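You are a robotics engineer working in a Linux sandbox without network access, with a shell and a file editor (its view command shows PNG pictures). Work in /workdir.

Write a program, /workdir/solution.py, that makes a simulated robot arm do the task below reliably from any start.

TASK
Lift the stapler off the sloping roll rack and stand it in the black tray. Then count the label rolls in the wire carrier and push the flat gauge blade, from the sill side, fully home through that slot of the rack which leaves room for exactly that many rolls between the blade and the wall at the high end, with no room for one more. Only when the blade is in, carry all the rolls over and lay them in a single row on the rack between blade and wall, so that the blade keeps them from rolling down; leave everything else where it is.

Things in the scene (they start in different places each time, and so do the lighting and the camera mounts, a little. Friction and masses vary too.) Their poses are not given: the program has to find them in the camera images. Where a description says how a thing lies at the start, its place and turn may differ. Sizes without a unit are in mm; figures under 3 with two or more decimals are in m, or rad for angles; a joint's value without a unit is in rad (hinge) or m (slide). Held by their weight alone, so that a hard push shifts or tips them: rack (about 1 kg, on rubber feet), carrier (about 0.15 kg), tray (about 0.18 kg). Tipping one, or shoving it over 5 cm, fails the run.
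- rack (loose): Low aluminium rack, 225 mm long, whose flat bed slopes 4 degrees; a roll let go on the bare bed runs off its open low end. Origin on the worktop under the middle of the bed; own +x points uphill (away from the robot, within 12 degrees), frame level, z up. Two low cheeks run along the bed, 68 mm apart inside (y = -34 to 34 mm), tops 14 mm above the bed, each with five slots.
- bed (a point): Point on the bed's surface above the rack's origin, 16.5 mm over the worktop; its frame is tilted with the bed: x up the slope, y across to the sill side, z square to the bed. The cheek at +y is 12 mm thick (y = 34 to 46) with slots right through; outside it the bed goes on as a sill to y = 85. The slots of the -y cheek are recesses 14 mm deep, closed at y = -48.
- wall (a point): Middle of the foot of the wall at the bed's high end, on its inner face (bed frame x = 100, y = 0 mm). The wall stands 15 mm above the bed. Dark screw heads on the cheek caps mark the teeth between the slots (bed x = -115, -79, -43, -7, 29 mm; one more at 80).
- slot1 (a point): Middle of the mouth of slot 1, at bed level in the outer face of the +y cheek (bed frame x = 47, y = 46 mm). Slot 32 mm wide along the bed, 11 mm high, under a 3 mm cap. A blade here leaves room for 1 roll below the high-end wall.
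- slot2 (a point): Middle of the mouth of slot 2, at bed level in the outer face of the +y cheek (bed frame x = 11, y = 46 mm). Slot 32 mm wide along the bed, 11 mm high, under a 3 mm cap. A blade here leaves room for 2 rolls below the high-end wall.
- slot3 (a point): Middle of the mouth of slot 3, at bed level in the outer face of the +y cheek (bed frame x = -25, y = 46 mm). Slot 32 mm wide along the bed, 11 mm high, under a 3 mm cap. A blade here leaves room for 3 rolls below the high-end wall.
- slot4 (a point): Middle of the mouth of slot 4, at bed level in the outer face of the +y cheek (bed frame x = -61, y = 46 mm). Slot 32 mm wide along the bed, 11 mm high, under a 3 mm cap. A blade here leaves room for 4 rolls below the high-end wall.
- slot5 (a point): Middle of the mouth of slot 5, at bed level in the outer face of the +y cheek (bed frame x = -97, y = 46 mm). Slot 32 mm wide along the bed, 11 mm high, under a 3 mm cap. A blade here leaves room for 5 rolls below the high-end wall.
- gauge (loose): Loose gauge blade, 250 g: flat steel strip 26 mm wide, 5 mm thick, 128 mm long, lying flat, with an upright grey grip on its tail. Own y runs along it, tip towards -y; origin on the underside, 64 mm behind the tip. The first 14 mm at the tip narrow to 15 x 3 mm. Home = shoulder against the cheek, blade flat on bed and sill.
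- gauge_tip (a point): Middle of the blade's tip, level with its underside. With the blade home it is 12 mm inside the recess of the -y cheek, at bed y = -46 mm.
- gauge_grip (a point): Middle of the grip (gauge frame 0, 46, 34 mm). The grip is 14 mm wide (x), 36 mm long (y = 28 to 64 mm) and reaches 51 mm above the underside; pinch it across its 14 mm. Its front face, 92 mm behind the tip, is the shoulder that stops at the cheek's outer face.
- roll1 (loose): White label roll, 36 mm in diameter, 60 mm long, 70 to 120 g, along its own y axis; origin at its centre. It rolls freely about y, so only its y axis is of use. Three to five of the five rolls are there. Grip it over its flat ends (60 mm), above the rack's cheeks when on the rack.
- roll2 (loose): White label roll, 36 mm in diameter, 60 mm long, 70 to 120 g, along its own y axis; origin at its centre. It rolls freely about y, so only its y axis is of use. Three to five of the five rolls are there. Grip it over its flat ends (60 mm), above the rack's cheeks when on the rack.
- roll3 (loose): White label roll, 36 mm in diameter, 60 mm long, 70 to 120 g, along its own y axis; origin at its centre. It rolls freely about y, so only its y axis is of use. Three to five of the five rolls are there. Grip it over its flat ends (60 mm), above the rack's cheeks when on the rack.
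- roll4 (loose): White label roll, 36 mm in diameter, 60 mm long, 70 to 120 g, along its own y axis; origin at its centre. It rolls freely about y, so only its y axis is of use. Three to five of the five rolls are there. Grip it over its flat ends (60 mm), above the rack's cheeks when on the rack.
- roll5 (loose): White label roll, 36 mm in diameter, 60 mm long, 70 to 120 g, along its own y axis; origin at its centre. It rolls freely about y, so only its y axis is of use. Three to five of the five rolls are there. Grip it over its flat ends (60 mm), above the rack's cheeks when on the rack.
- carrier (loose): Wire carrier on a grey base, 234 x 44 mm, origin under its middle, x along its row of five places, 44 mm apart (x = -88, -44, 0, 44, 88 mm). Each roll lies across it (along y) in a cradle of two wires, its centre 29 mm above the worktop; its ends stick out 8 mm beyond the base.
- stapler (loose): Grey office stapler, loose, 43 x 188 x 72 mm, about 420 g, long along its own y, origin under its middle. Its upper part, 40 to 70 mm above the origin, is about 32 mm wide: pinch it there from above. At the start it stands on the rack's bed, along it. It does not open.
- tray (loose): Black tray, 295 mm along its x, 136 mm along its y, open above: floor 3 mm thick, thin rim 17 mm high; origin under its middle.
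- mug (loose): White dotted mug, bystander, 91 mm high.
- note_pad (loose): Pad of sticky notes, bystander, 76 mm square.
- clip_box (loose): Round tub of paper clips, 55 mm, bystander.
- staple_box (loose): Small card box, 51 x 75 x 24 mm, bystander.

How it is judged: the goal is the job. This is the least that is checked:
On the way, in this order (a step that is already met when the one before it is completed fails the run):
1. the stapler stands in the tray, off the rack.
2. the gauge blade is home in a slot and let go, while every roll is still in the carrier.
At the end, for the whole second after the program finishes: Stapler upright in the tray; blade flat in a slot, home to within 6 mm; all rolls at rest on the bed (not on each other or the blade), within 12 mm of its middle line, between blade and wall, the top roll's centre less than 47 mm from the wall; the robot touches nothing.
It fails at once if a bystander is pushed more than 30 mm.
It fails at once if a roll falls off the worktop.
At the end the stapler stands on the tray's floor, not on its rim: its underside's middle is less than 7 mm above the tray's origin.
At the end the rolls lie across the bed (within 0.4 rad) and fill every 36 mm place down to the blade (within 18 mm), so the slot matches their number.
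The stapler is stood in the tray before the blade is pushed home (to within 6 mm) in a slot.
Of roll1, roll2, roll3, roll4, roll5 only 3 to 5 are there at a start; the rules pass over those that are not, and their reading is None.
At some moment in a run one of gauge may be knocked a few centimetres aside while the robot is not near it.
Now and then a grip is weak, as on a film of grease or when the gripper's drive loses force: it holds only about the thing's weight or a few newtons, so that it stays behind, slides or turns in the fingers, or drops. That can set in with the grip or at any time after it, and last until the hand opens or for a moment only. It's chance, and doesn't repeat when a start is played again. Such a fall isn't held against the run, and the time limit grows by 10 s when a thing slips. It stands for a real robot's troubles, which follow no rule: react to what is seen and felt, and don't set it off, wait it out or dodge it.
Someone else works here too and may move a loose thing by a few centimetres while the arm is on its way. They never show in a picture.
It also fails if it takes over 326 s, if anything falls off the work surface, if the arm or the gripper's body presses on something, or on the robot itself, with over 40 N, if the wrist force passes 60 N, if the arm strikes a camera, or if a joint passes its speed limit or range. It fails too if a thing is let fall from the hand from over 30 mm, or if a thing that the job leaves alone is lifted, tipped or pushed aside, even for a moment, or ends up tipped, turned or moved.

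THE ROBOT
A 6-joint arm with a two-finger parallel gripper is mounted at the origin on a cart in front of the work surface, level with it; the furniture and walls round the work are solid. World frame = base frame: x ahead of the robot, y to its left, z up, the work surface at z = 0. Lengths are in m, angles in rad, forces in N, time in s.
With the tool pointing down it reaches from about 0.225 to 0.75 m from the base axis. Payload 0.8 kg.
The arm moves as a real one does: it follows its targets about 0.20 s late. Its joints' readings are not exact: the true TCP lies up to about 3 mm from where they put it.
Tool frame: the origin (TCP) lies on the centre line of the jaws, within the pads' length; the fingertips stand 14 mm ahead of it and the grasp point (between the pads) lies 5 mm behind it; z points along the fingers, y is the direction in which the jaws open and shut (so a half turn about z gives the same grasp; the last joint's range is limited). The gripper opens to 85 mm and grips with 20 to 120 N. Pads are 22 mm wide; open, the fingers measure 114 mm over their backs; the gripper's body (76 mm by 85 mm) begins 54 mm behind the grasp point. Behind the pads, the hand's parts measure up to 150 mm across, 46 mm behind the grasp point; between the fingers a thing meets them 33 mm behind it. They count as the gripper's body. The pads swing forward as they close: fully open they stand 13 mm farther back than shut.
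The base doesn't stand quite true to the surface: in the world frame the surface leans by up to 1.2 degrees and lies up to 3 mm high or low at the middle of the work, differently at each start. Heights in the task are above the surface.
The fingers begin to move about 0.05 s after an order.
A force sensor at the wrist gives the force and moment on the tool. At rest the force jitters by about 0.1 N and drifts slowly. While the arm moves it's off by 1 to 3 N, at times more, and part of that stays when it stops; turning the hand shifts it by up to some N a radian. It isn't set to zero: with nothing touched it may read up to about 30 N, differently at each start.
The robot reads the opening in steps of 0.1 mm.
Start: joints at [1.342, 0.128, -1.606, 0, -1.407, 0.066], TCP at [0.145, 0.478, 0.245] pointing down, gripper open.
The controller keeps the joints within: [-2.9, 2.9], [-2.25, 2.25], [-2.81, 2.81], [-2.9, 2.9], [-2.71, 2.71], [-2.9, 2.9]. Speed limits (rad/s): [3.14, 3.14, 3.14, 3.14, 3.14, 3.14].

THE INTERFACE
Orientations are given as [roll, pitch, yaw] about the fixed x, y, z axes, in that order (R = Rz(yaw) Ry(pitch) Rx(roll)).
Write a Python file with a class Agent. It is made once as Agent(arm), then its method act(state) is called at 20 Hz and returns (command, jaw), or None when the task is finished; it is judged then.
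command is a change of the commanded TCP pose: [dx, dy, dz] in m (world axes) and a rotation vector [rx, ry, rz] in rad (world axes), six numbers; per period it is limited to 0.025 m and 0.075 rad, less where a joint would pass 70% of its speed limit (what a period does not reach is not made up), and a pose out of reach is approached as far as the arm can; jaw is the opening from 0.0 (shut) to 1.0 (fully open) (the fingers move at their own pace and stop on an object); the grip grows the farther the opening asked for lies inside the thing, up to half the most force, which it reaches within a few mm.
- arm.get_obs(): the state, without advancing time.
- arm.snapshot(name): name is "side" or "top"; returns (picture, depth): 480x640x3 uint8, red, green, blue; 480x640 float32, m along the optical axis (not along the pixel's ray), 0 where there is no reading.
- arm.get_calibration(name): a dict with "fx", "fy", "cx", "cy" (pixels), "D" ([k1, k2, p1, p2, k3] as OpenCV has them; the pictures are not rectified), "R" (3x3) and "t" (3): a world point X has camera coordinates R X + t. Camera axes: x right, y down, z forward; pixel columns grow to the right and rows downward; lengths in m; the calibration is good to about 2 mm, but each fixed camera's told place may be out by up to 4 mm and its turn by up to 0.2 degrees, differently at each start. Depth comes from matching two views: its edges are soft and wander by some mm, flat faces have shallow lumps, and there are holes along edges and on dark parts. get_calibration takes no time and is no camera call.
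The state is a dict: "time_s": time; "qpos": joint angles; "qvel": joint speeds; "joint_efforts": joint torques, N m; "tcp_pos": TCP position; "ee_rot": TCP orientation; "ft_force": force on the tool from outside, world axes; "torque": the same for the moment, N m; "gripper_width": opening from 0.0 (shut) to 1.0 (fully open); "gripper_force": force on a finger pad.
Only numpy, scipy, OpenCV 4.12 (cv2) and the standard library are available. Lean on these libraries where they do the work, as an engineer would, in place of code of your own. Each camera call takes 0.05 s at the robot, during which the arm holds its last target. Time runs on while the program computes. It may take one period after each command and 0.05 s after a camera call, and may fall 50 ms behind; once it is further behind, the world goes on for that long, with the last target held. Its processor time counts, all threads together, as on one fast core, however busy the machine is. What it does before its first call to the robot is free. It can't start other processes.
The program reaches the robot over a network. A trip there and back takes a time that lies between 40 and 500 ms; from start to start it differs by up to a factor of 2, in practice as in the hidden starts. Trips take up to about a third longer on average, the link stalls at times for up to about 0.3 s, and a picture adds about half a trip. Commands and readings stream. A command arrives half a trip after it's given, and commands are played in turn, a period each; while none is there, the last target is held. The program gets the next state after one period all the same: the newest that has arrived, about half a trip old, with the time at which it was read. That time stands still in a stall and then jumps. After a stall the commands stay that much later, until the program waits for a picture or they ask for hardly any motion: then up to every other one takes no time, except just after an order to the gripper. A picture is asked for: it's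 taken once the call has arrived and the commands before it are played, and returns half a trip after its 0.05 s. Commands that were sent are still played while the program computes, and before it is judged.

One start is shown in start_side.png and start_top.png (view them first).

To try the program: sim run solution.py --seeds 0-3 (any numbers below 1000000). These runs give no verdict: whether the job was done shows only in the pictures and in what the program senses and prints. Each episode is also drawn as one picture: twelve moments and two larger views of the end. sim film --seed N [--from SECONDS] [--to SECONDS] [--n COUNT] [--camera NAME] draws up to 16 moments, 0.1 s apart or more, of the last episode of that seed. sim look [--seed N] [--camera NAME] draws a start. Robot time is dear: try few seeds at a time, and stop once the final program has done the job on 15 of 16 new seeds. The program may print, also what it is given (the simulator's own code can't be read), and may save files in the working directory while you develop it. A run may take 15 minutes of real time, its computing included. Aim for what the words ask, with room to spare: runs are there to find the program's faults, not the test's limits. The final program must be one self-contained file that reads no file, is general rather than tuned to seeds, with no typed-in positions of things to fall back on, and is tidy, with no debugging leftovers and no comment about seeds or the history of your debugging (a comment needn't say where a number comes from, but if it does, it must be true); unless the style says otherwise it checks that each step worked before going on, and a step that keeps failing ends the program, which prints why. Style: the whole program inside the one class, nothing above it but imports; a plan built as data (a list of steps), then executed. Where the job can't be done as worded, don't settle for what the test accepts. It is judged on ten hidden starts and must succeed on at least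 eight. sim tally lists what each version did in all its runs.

View /workdir/start_side.png

View /workdir/start_top.png

```bash
cd /workdir; ls -la; sim --help; sim run --help; sim look --help; sim film --help; nproc; python3 -c "import sys,scipy,numpy;print(sys.version,scipy.__version__,numpy.__version__)"; python3 -c "import matplotlib"
```

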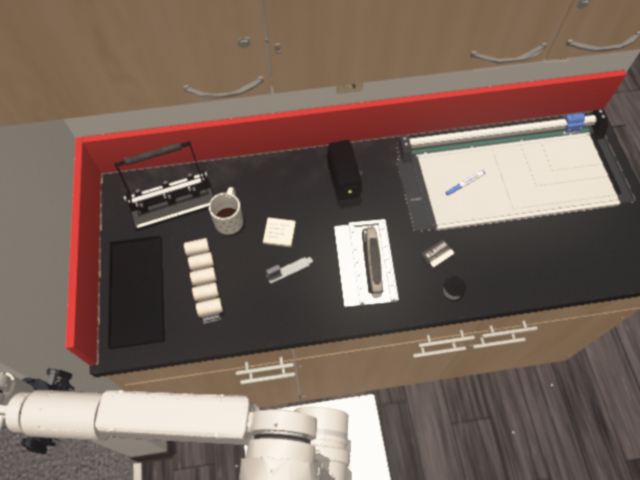

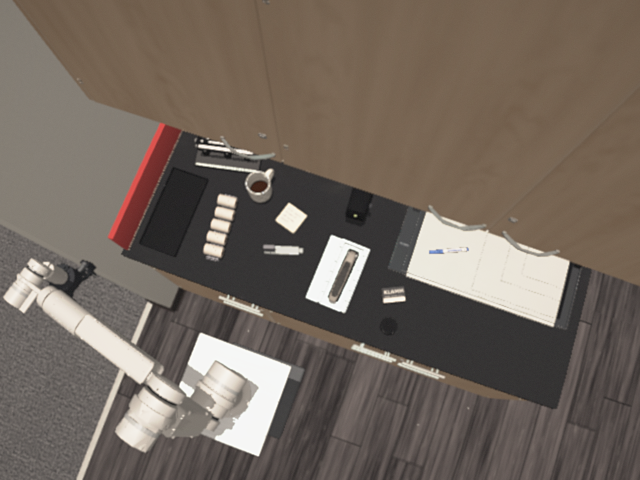

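```text
total 704
drwxr-xr-x  3 agent agent   4096 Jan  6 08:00 .
drwxr-xr-x 23 root  root    4096 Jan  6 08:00 ..
drwxr-xr-x  2 agent agent   4096 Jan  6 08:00 pics
-rw-r--r--  1 agent agent 315169 Jan  1  1970 start_side.png
-rw-r--r--  1 agent agent 389232 Jan  1  1970 start_top.png
usage: sim [-h] {run,look,film,tally} ...

positional arguments:
  {run,look,film,tally}

options:
  -h, --help            show this help message and exit
usage: sim run [-h] [--seeds SEEDS] [--film] program

positional arguments:
  program

options:
  -h, --help     show this help message and exit
  --seeds SEEDS
  --film
usage: sim look [-h] [--seed SEED] [--camera CAMERA]

options:
  -h, --help       show this help message and exit
  --seed SEED
  --camera CAMERA
usage: sim film [-h] [--seed SEED] [--from START] [--to STOP] [--n N]
                [--camera CAMERA]

options:
  -h, --help       show this help message and exit
  --seed SEED
  --from START
  --to STOP
  --n N
  --camera CAMERA
4
3.13.15 (main, Aug  5 2026, 12:25:43) [GCC 15.3.0] 1.16.1 2.3.5
Traceback (most recent call last):
  File "<string>", line 1, in <module>
    import matplotlib
ModuleNotFoundError: No module named 'matplotlib'
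```

```bash
cd /workdir; mkdir -p data; cat > probe.py <<'E'
import numpy as np, pickle, os, time
class Agent:
    def __init__(s, arm):
        s.arm=arm
    def act(s, st):
        d={'st':st}
        for n in ('side','top'):
            d[n]=dict(cal=s.arm.get_calibration(n), shots=[s.arm.snapshot(n) for _ in range(3)])
            print(n, d[n]['cal'], s.arm.get_obs()['time_s'])
        print(st)
        k=len(os.listdir('/workdir/data'))
        pickle.dump(d,open('/workdir/data/p%d_%d.pkl'%(k,os.getpid()),'wb'))
        return None
E
time sim run probe.py --seeds 0-5; ls data pics; sim tally
```

```text
seed 0: ran (2.21 s)
  peaks (forces smoothed over 0.04 s; joint_speed as a share of its limit): {'wrist_N': 0.02, 'joint_speed': 0.0}
  printed:
    side {'fx': 580.270336524397, 'fy': 580.270336524397, 'cx': 313.91412613609185, 'cy': 233.11237403982577, 'D': array([-0.00134613,  0.        ,  0.        ,  0.        ,  0.        ]), 'R': array([[-0.18648251, -0.98224205, -0.02061157],
           [-0.86894805,  0.17468988, -0.46304723],
           [ 0.45842509, -0.06843983, -0.88609391]]), 't': array([-8.55054130e-04,  5.22926856e-01,  1.33050043e+00])} 0.4417
    top {'fx': 569.8198588681496, 'fy': 569.8198588681496, 'cx': 317.96631713473687, 'cy': 235.7554409749571, 'D': array([-0.13848963,  0.        ,  0.        ,  0.        ,  0.        ]), 'R': array([[ 0.40443404, -0.91452218, -0.00907149],
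           [-0.88547812, -0.38906947, -0.25407371],
           [ 0.2288266 ,  0.11078867, -0.96714232]]), 't': array([-0.30128693,  0.4890675 ,  1.77682111])} 0.8833
    {'time_s': 0.0, 'qpos': array([ 1.34169671e+00,  1.28226069e-01, -1.60641731e+00,  1.44210849e-04,
           -1.40698623e+00,  6.58874589e-02]), 'qvel': array([ 0.00151046, -0.00095801, -0.00275482, -0.00174662, -0.00258481,
            0.00032824]), 'joint_efforts': array([-1.42975301e-02, -1.79283508e+01,  1.38544722e+01, -5.32379267e-01,
           -2.73065903e-02,  4.10054126e-03]), 'tcp_pos': array([0.14524905, 0.4784438 , 0.24525902]), 'ee_rot': array([-3.14145311e+00,  4.62181160e-05,  1.27598573e+00]), 'ft_force': array([ 2.8454369 ,  5.31294958, -8.88924017]), 'torque': array([ 0.13501424, -0.17023941, -0.05717097]), 'gripper_force': 0.0, 'gripper_width': 1.0002576112412178}
seed 1: ran (2.47 s)
  peaks (forces smoothed over 0.04 s; joint_speed as a share of its limit): {'wrist_N': 0.02, 'joint_speed': 0.0}
  printed:
    side {'fx': 580.270336524397, 'fy': 580.270336524397, 'cx': 313.91412613609185, 'cy': 233.11237403982577, 'D': array([-0.00134613,  0.        ,  0.        ,  0.        ,  0.        ]), 'R': array([[-0.19886663, -0.98002591,  0.00112891],
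           [-0.88291473,  0.17866067, -0.43421417],
           [ 0.42533944, -0.08734744, -0.90080896]]), 't': array([-0.00341507,  0.5249792 ,  1.35784661])} 0.525
    top {'fx': 569.8198588681496, 'fy': 569.8198588681496, 'cx': 317.96631713473687, 'cy': 235.7554409749571, 'D': array([-0.13848963,  0.        ,  0.        ,  0.        ,  0.        ]), 'R': array([[ 0.38819683, -0.92149276, -0.01242199],
           [-0.90055216, -0.37644355, -0.21747657],
           [ 0.19572691,  0.09561036, -0.97598649]]), 't': array([-0.29690362,  0.4612087 ,  1.78920627])} 1.1167
    {'time_s': 0.0, 'qpos': array([ 1.34171845e+00,  1.28232588e-01, -1.60731052e+00,  1.48990241e-04,
           -1.40699186e+00,  6.59028644e-02]), 'qvel': array([-6.90836273e-04,  6.62719581e-05, -2.46499876e-03,  9.11336632e-04,
            1.97969685e-03,  2.03783265e-03]), 'joint_efforts': array([-2.58964589e-01, -1.76403441e+01,  1.27365346e+01, -5.57764307e-01,
            1.34620995e-02,  9.56468014e-03]), 'tcp_pos': array([0.14516317, 0.47812927, 0.2448517 ]), 'ee_rot': array([-3.14150787e+00,  9.49932981e-04,  1.27599127e+00]), 'ft_force': array([ 0.74809276, -5.17620158, -2.29521139]), 'torque': array([-0.04565819,  0.02579218, -0.05304912]), 'gripper_force': 0.0, 'gripper_width': 1.0002576112412178}
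seed 2: ran (2.16 s)
  peaks (forces smoothed over 0.04 s; joint_speed as a share of its limit): {'wrist_N': 0.02, 'joint_speed': 0.0}
  printed:
    side {'fx': 580.270336524397, 'fy': 580.270336524397, 'cx': 313.91412613609185, 'cy': 233.11237403982577, 'D': array([-0.00134613,  0.        ,  0.        ,  0.        ,  0.        ]), 'R': array([[-0.15233453, -0.98794894, -0.02740594],
           [-0.87385945,  0.14759299, -0.46323426],
           [ 0.46169672, -0.04661763, -0.88581202]]), 't': array([0.0118444 , 0.54311935, 1.3333442 ])} 0.4
    top {'fx': 569.8198588681496, 'fy': 569.8198588681496, 'cx': 317.96631713473687, 'cy': 235.7554409749571, 'D': array([-0.13848963,  0.        ,  0.        ,  0.        ,  0.        ]), 'R': array([[ 0.38470127, -0.92283569, -0.01947339],
           [-0.89437185, -0.36745248, -0.25510323],
           [ 0.22826282,  0.11555499, -0.96671771]]), 't': array([-0.2948977 ,  0.47614169,  1.80226269])} 0.8333
    {'time_s': 0.0, 'qpos': array([ 1.34170631e+00,  1.28230967e-01, -1.60642175e+00,  1.41340178e-04,
           -1.40698893e+00,  6.59073868e-02]), 'qvel': array([-0.00095605, -0.00135538,  0.00165439,  0.00048229,  0.00261285,
           -0.0020234 ]), 'joint_efforts': array([ 4.48345169e-02, -1.80178377e+01,  1.38396632e+01, -5.26118361e-01,
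           -3.32185860e-02, -7.37324393e-03]), 'tcp_pos': array([0.14524471, 0.47844269, 0.24525469]), 'ee_rot': array([-3.14145672e+00,  5.80357345e-05,  1.27597587e+00]), 'ft_force': array([-0.21414048, -1.88101918, -7.65810207]), 'torque': array([ 0.05976515,  0.10854166, -0.02646839]), 'gripper_force': 0.0, 'gripper_width': 1.0002576112412178}
seed 3: ran (2.28 s)
  peaks (forces smoothed over 0.04 s; joint_speed as a share of its limit): {'wrist_N': 0.01, 'joint_speed': 0.0}
  printed:
    side {'fx': 580.270336524397, 'fy': 580.270336524397, 'cx': 313.91412613609185, 'cy': 233.11237403982577, 'D': array([-0.00134613,  0.        ,  0.        ,  0.        ,  0.        ]), 'R': array([[-0.10208725, -0.99473766,  0.00867085],
           [-0.87246719,  0.0853448 , -0.48116241],
           [ 0.47789036, -0.05668558, -0.87658859]]), 't': array([-0.02909111,  0.51933405,  1.32858496])} 0.45
    top {'fx': 569.8198588681496, 'fy': 569.8198588681496, 'cx': 317.96631713473687, 'cy': 235.7554409749571, 'D': array([-0.13848963,  0.        ,  0.        ,  0.        ,  0.        ]), 'R': array([[ 0.42532984, -0.90503692,  0.00164121],
           [-0.873902  , -0.41116794, -0.2592995 ],
           [ 0.23535044,  0.10885355, -0.96579557]]), 't': array([-0.31438254,  0.45802427,  1.78809977])} 0.9333
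    {'time_s': 0.0, 'qpos': array([ 1.34168343e+00,  1.28231680e-01, -1.60642746e+00,  1.27543048e-04,
           -1.40697702e+00,  6.58997678e-02]), 'qvel': array([-0.00157457,  0.00134976,  0.00043244,  0.00161295, -0.00031979,
           -0.00171086]), 'joint_efforts': array([ 3.01711158e-01, -1.79508340e+01,  1.38527932e+01, -4.80362013e-01,
           -2.03105937e-02, -1.46587181e-03]), 'tcp_pos': array([0.14525981, 0.4784399 , 0.24525235]), 'ee_rot': array([-3.14146995e+00,  5.16768710e-05,  1.27596286e+00]), 'ft_force': array([2.54155332, 0.06832849, 0.39077028]), 'torque': array([-0.00643019, -0.03245615, -0.01038775]), 'gripper_force': 0.0, 'gripper_width': 1.0002576112412178}
seed 4: ran (2.6 s)
  peaks (forces smoothed over 0.04 s; joint_speed as a share of its limit): {'wrist_N': 0.03, 'joint_speed': 0.0}
  printed:
    side {'fx': 580.270336524397, 'fy': 580.270336524397, 'cx': 313.91412613609185, 'cy': 233.11237403982577, 'D': array([-0.00134613,  0.        ,  0.        ,  0.        ,  0.        ]), 'R': array([[-0.15903812, -0.98714798,  0.01567626],
           [-0.87833632,  0.1342215 , -0.45881357],
           [ 0.4508128 , -0.08673788, -0.88839426]]), 't': array([-0.01723897,  0.5458317 ,  1.35142857])} 0.5917
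    top {'fx': 569.8198588681496, 'fy': 569.8198588681496, 'cx': 317.96631713473687, 'cy': 235.7554409749571, 'D': array([-0.13848963,  0.        ,  0.        ,  0.        ,  0.        ]), 'R': array([[ 0.35063567, -0.93647106, -0.00875125],
           [-0.9106529 , -0.33875827, -0.23654628],
           [ 0.21855418,  0.09091092, -0.97158081]]), 't': array([-0.29569341,  0.50272054,  1.77614552])} 1.25
    {'time_s': 0.0, 'qpos': array([ 1.34171479e+00,  1.28232494e-01, -1.60730926e+00,  1.54324613e-04,
           -1.40699143e+00,  6.58994013e-02]), 'qvel': array([-0.00047368,  0.0003627 , -0.00058916, -0.00186391, -0.00219984,
            0.00090545]), 'joint_efforts': array([-1.84182506e-01, -1.76338002e+01,  1.27347703e+01, -5.45328352e-01,
           -3.71138981e-03, -5.61576219e-03]), 'tcp_pos': array([0.14516356, 0.47812961, 0.24485209]), 'ee_rot': array([-3.14150249e+00,  9.48496819e-04,  1.27599019e+00]), 'ft_force': array([-6.41443298, -0.60794387, -1.89919762]), 'torque': array([ 0.00410542,  0.19890174, -0.05681467]), 'gripper_force': 0.0, 'gripper_width': 1.0002576112412178}
seed 5: ran (2.17 s)
  peaks (forces smoothed over 0.04 s; joint_speed as a share of its limit): {'wrist_N': 0.02, 'joint_speed': 0.0}
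  printed:
    side {'fx': 580.270336524397, 'fy': 580.270336524397, 'cx': 313.91412613609185, 'cy': 233.11237403982577, 'D': array([-0.00134613,  0.        ,  0.        ,  0.        ,  0.        ]), 'R': array([[-0.14589354, -0.988913  , -0.02767955],
           [-0.88487674,  0.1429544 , -0.44334772],
           [ 0.44238924, -0.04018857, -0.89592223]]), 't': array([0.0066187 , 0.52260234, 1.33250401])} 0.4083
    top {'fx': 569.8198588681496, 'fy': 569.8198588681496, 'cx': 317.96631713473687, 'cy': 235.7554409749571, 'D': array([-0.13848963,  0.        ,  0.        ,  0.        ,  0.        ]), 'R': array([[ 0.36954096, -0.92898044, -0.02085253],
           [-0.89952104, -0.35201434, -0.25874273],
           [ 0.23302654,  0.11437333, -0.96572117]]), 't': array([-0.29213841,  0.48681913,  1.80091105])} 0.8333
    {'time_s': 0.0, 'qpos': array([ 1.34170528e+00,  1.28225306e-01, -1.60642507e+00,  1.34704340e-04,
           -1.40697861e+00,  6.58921682e-02]), 'qvel': array([ 0.00073269,  0.00289891, -0.00121344, -0.00317968,  0.00089058,
           -0.00021216]), 'joint_efforts': array([-1.97213292e-02, -1.80889912e+01,  1.38171368e+01, -5.25908485e-01,
           -4.84104118e-02,  4.80157190e-03]), 'tcp_pos': array([0.14524746, 0.4784439 , 0.2452563 ]), 'ee_rot': array([-3.14146243e+00,  4.49796958e-05,  1.27599114e+00]), 'ft_force': array([ 1.15088997, -6.22548207, -1.24073401]), 'torque': array([-0.38169883, -0.1238668 ,  0.25348996]), 'gripper_force': 0.0, 'gripper_width': 1.0002576112412178}
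6 run
data:
p0_864.pkl
p1_871.pkl
p2_870.pkl
p3_869.pkl
p4_902.pkl
p5_905.pkl

pics:
version 1, probe.py: 6 runs, on seeds 0-5; peak wrist force 0 N, highest fall 0 mm, largest shift of a thing to be left alone 0 mm
The program as it stands hasn't run.

real	0m26.805s
user	0m0.033s
sys	0m0.004s
```

```bash
cd /workdir; cat > viz.py <<'E'
import numpy as np, cv2, pickle, glob,sys
def load(i): return pickle.load(open(glob.glob('data/p%d_*'%i)[0],'rb'))
def KK(c): return np.array([[c['fx'],0,c['cx']],[0,c['fy'],c['cy']],[0,0,1]])
def cloud(c,d):
    u,v=np.meshgrid(np.arange(640),np.arange(480))
    n=cv2.undistortPoints(np.stack([u,v],-1).reshape(-1,1,2).astype(np.float64),KK(c),c['D']).reshape(480,640,2)
    P=np.concatenate([n,np.ones((480,640,1))],-1)*d[...,None]
    return (P-c['t'])@c['R']
def proj(c,X):
    p=X@c['R'].T+c['t']; n=p[...,:2]/p[...,2:]
    r=(n**2).sum(-1,keepdims=True)
    return n*(1+c['D'][0]*r)*c['fx']+[c['cx'],c['cy']]
def ortho(c,im,z,x0=.2,x1=.85,y0=-.45,y1=.65,res=.001,interp=cv2.INTER_CUBIC):
    xs=np.arange(x1,x0,-res); ys=np.arange(y1,y0,-res)
    Y,X=np.meshgrid(ys,xs)
    uv=proj(c,np.stack([X,Y,X*0+z],-1)).astype(np.float32)
    return cv2.remap(im,uv[...,0],uv[...,1],interp)
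if __name__=='__main__':
  for i in range(6):
    d=load(i); rows=[]
    for n in('side','top'):
        c=d[n]['cal']; im,dp=d[n]['shots'][0]
        print(n,-c['R'].T@c['t'])
        P=cloud(c,dp); z=np.where(dp>0,P[...,2],-1).astype(np.float32)
        o=ortho(c,im,0.01); zz=ortho(c,z,0.01,interp=cv2.INTER_NEAREST)
        zc=cv2.applyColorMap(np.clip((zz+.015)/.1*255,0,255).astype(np.uint8),cv2.COLORMAP_TURBO); zc[zz<-.5]=0
        rows.append(np.hstack([o[...,::-1],zc]))
    cv2.imwrite('pics/o%d.png'%i,np.vstack(rows))
E
python3 viz.py
```

View /workdir/pics/o0.png

```text
side [-1.55697970e-01 -1.13067799e-03  1.42107055e+00]
top [ 0.14832532 -0.28210399  1.83996495]
side [-0.13918635 -0.0063016   1.43300842]
top [ 0.12790568 -0.30544312  1.85800189]
side [-0.18478585  0.00205113  1.41475868]
top [ 0.11315454 -0.29084393  1.84622026]
side [-0.114713    0.02146444  1.45111766]
top [ 0.18040372 -0.27104216  1.84285511]
side [-0.13255914  0.02694028  1.45130662]
top [ 0.17330054 -0.2680786   1.84199789]
side [-0.12608115 -0.01461155  1.42569772]
top [ 0.12620109 -0.30599974  1.85904701]
```

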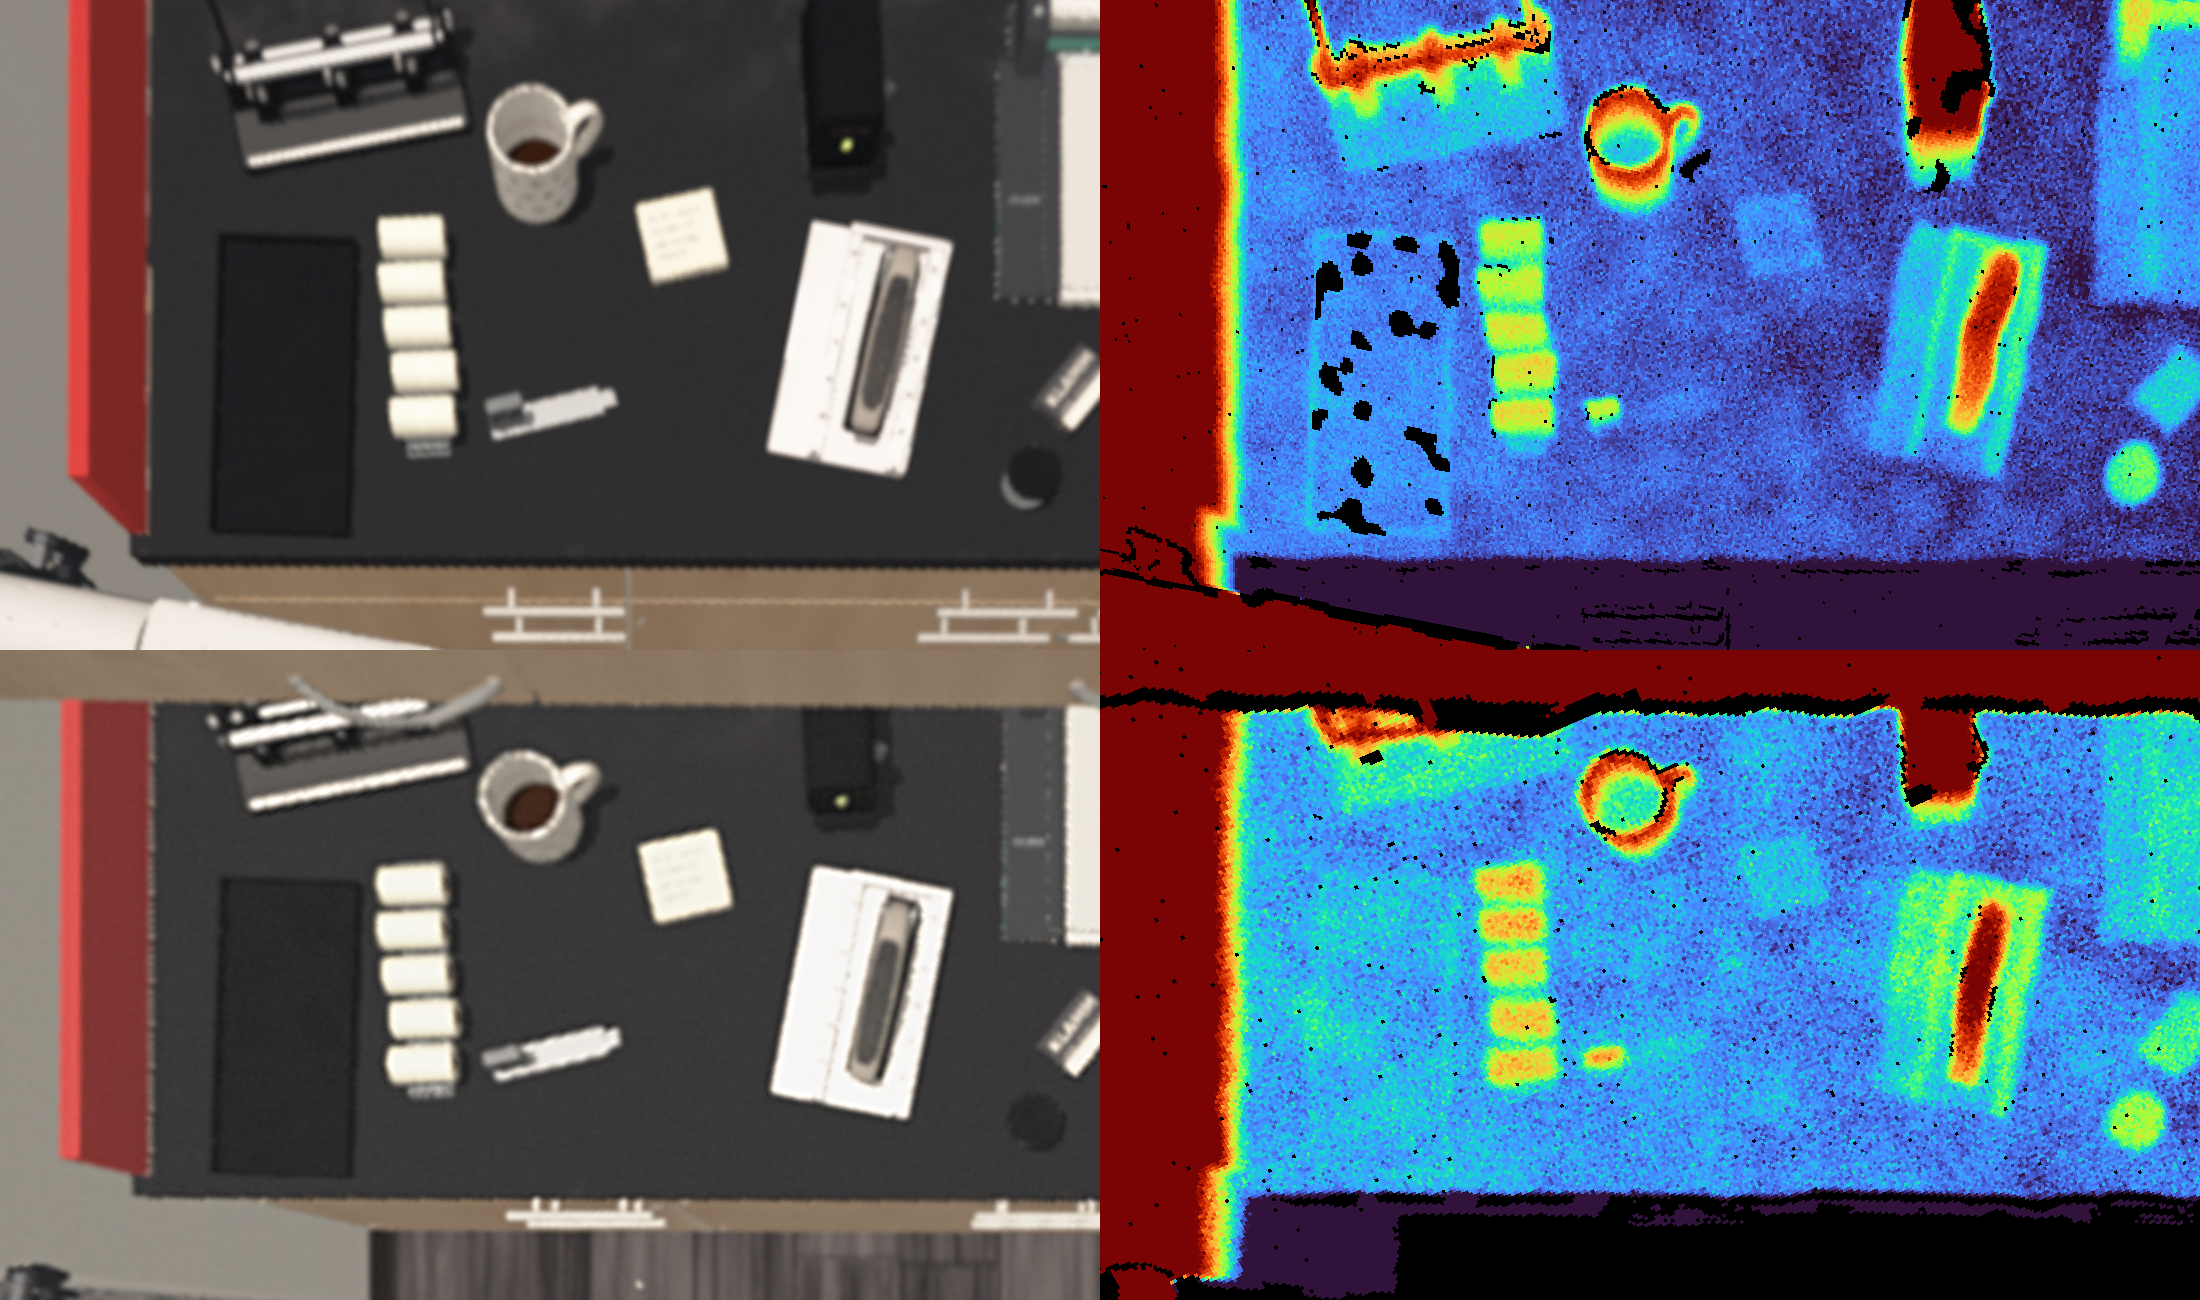

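```bash
cd /workdir; cat > v2.py <<'E'
from viz import *
ims=[]
for i in range(6):
    d=load(i); c=d['side']['cal']
    ims.append(ortho(c,d['side']['shots'][0][0],0.01,x0=.25,x1=.8,y0=-.6,y1=.65,res=.00125)[...,::-1])
    for n in('side','top'):
        c=d[n]['cal']; s=d[n]['shots']
        print(i,n,[np.abs(s[0][0].astype(int)-s[k][0]).mean() for k in(1,2)], np.median(np.abs(s[0][1]-s[1][1])[200:300,200:400]))
        P=cloud(c,np.mean([x[1] for x in s],0)); ok=np.all([x[1]>0 for x in s],0)&(P[...,0]>.31)&(P[...,0]<.7)&(P[...,1]>-.3)&(P[...,1]<.48)&(abs(P[...,2])<.03)
        Q=P[ok]; A=np.c_[Q[:,:2]-[.48,.1],np.ones(len(Q))]; w=np.ones(len(Q),bool)
        for _ in range(10):
            p=np.linalg.lstsq(A[w],Q[w,2],rcond=None)[0]; r=Q[:,2]-A@p; w=abs(r)<2*r[w].std()
        print('   plane',p.round(4),r[w].std())
cv2.imwrite('pics/a.png',np.vstack([np.hstack(ims[k:k+2]) for k in(0,2,4)]))
E
python3 v2.py
```

View /workdir/pics/a.png

```text
0 side [np.float64(0.4489116753472222), np.float64(0.44955078125)] 0.0037962198
   plane [-0.004   0.015  -0.0035] 0.0020556995445512125
0 top [np.float64(0.8483506944444444), np.float64(0.846318359375)] 0.0051580667
   plane [-0.0036  0.0125  0.0051] 0.0027713363834996657
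1 side [np.float64(0.4563161892361111), np.float64(0.4574837239583333)] 0.0038303137
   plane [0.0062 0.0202 0.0005] 0.002064042817955039
1 top [np.float64(0.8890950520833333), np.float64(0.8904155815972222)] 0.005233586
   plane [ 0.0066  0.0198 -0.0016] 0.0029607594673342814
2 side [np.float64(0.4560362413194444), np.float64(0.45256293402777775)] 0.0039054751
   plane [ 0.0198  0.0022 -0.0053] 0.002045209193465304
2 top [np.float64(0.8679676649305555), np.float64(0.8676833767361111)] 0.0053151846
   plane [ 0.0201  0.0065 -0.0063] 0.002967503462902648
3 side [np.float64(0.44913194444444443), np.float64(0.44927517361111113)] 0.0037761927
   plane [-0.0198 -0.0012  0.001 ] 0.0019652441803063897
3 top [np.float64(0.8808517795138889), np.float64(0.8802289496527778)] 0.0050498247
   plane [-0.0202  0.0039  0.0018] 0.0027923605497585874
4 side [np.float64(0.4645225694444444), np.float64(0.46454210069444446)] 0.0040304065
   plane [-0.0138  0.0017  0.0025] 0.0019857705528405407
4 top [np.float64(0.90578125), np.float64(0.9054275173611112)] 0.005045116
   plane [-0.0151 -0.0008  0.0018] 0.002735851844541599
5 side [np.float64(0.4977907986111111), np.float64(0.49752604166666664)] 0.0037539005
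   plane [-0.0008  0.0207 -0.0009] 0.0019880031692531895
5 top [np.float64(0.91150390625), np.float64(0.9120464409722222)] 0.0052911043
   plane [-0.0021  0.021  -0.0053] 0.0030932419075855315
```

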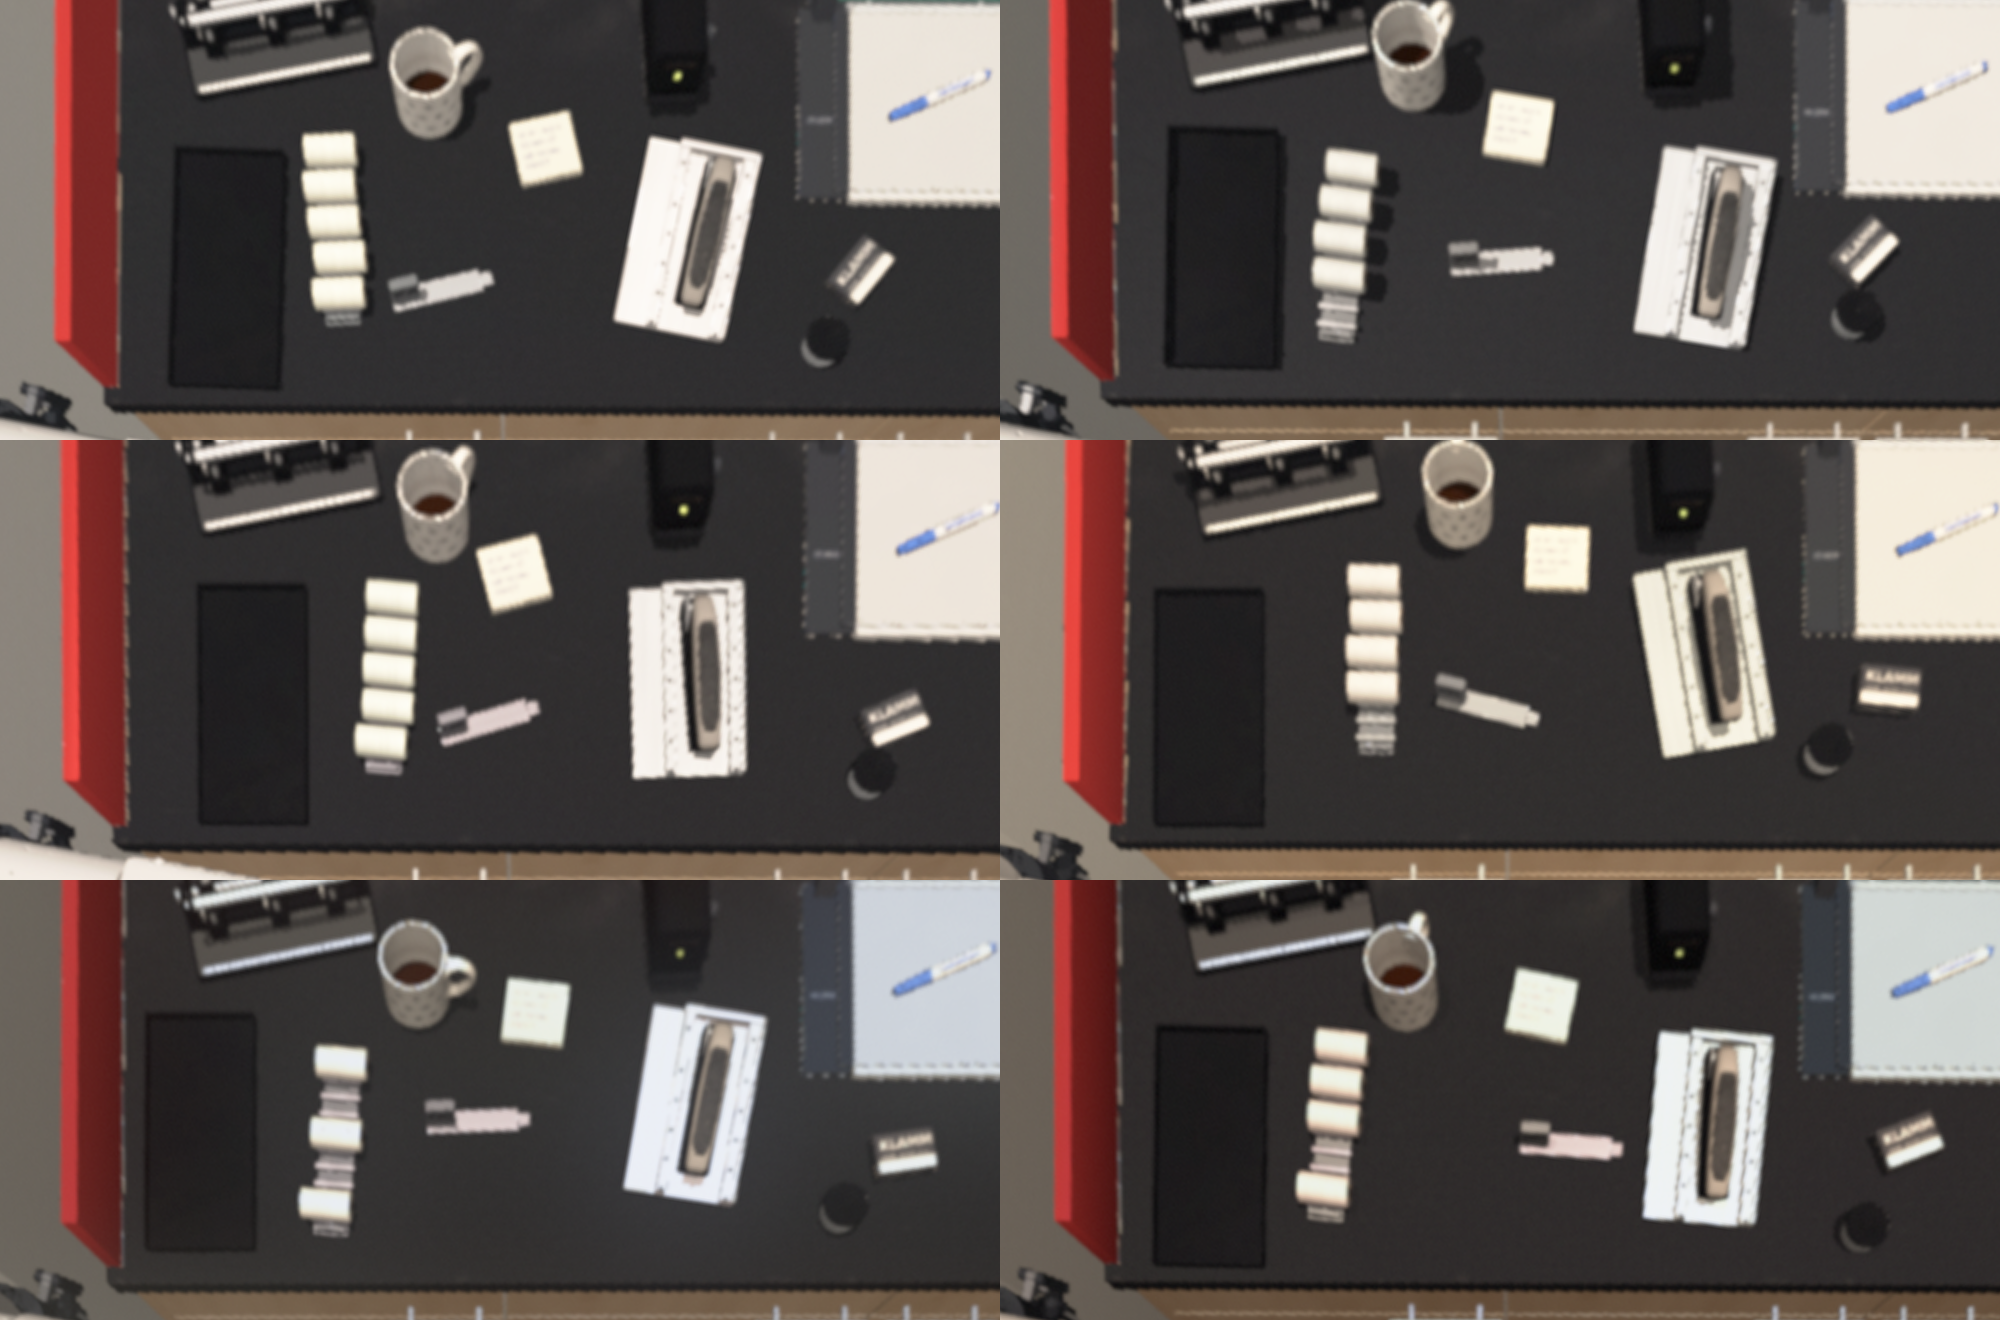

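```bash
cd /workdir; cat > v3.py <<'E'
from viz import *
rows=[]
for n in('side','top'):
    r=[]
    for i in (0,3,4):
        d=load(i); c=d[n]['cal']; im=np.mean([s[0] for s in d[n]['shots']],0).astype(np.uint8)
        r.append(ortho(c,im,0.025,x0=.33,x1=.68,y0=-.35,y1=-.1,res=.0004)[...,::-1])
    rows.append(np.hstack(r))
cv2.imwrite('pics/a.png',np.vstack(rows))
d=load(0)
out=np.zeros((900,1800,3),np.uint8)
for n in('side','top'):
    c=d[n]['cal']; im,dp=d[n]['shots'][0]; P=cloud(c,dp)[dp>0]; col=im[dp>0][:,::-1]
    o=np.argsort(P[:,2]); P=P[o]; col=col[o]
    m=P[:,2]>-.05
    u=(450-P[:,1]*500).astype(int); v=(600-P[:,0]*500).astype(int); k=m&(u>=0)&(u<900)&(v>=0)&(v<900)
    out[v[k],u[k]]=cv2.applyColorMap(np.clip(P[k,2]*255,0,255).astype(np.uint8)[:,None],cv2.COLORMAP_TURBO)[:,0]
    u=(1150+P[:,0]*600).astype(int); v=(800-P[:,2]*600).astype(int); k=m&(u>=900)&(u<1800)&(v>=0)&(v<900)&(P[:,1]<.6)
    out[v[k],u[k]]=col[k]
    for nm,k in dict(red=(col[:,2]>2*col[:,1].astype(int))&(col[:,2]>100)&(P[:,0]<.7)&(P[:,1]>.45),cab=(P[:,2]>.3)&(P[:,0]>.35)&(P[:,1]<.45), wall=(P[:,2]>.2)&(P[:,0]>.3)&(P[:,0]<.5)&(P[:,1]>.3)).items():
        if k.any(): print(n,nm,np.percentile(P[k],[0.2,2,50,98],axis=0).round(3).tolist())
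cv2.imwrite('pics/b.png',out)
E
python3 v3.py
```

View /workdir/pics/a.png

View /workdir/pics/b.png

```text
side red [[0.317, 0.501, 0.002], [0.319, 0.503, 0.01], [0.488, 0.508, 0.104], [0.691, 0.52, 0.158]]
side cab [[0.557, -0.742, 0.437], [0.573, -0.682, 0.602], [0.582, 0.014, 0.7], [0.589, 0.381, 0.835]]
side wall [[0.3, 0.516, 0.2], [0.304, 0.517, 0.206], [0.399, 0.52, 0.333], [0.495, 0.527, 0.429]]
top red [[0.328, 0.491, 0.01], [0.333, 0.494, 0.02], [0.506, 0.501, 0.117], [0.692, 0.514, 0.168]]
top cab [[0.579, -0.815, 0.573], [0.582, -0.701, 0.639], [0.585, -0.284, 1.033], [0.589, 0.376, 1.358]]
top wall [[0.3, 0.506, 0.203], [0.305, 0.507, 0.229], [0.412, 0.514, 0.681], [0.497, 0.521, 0.977]]
```

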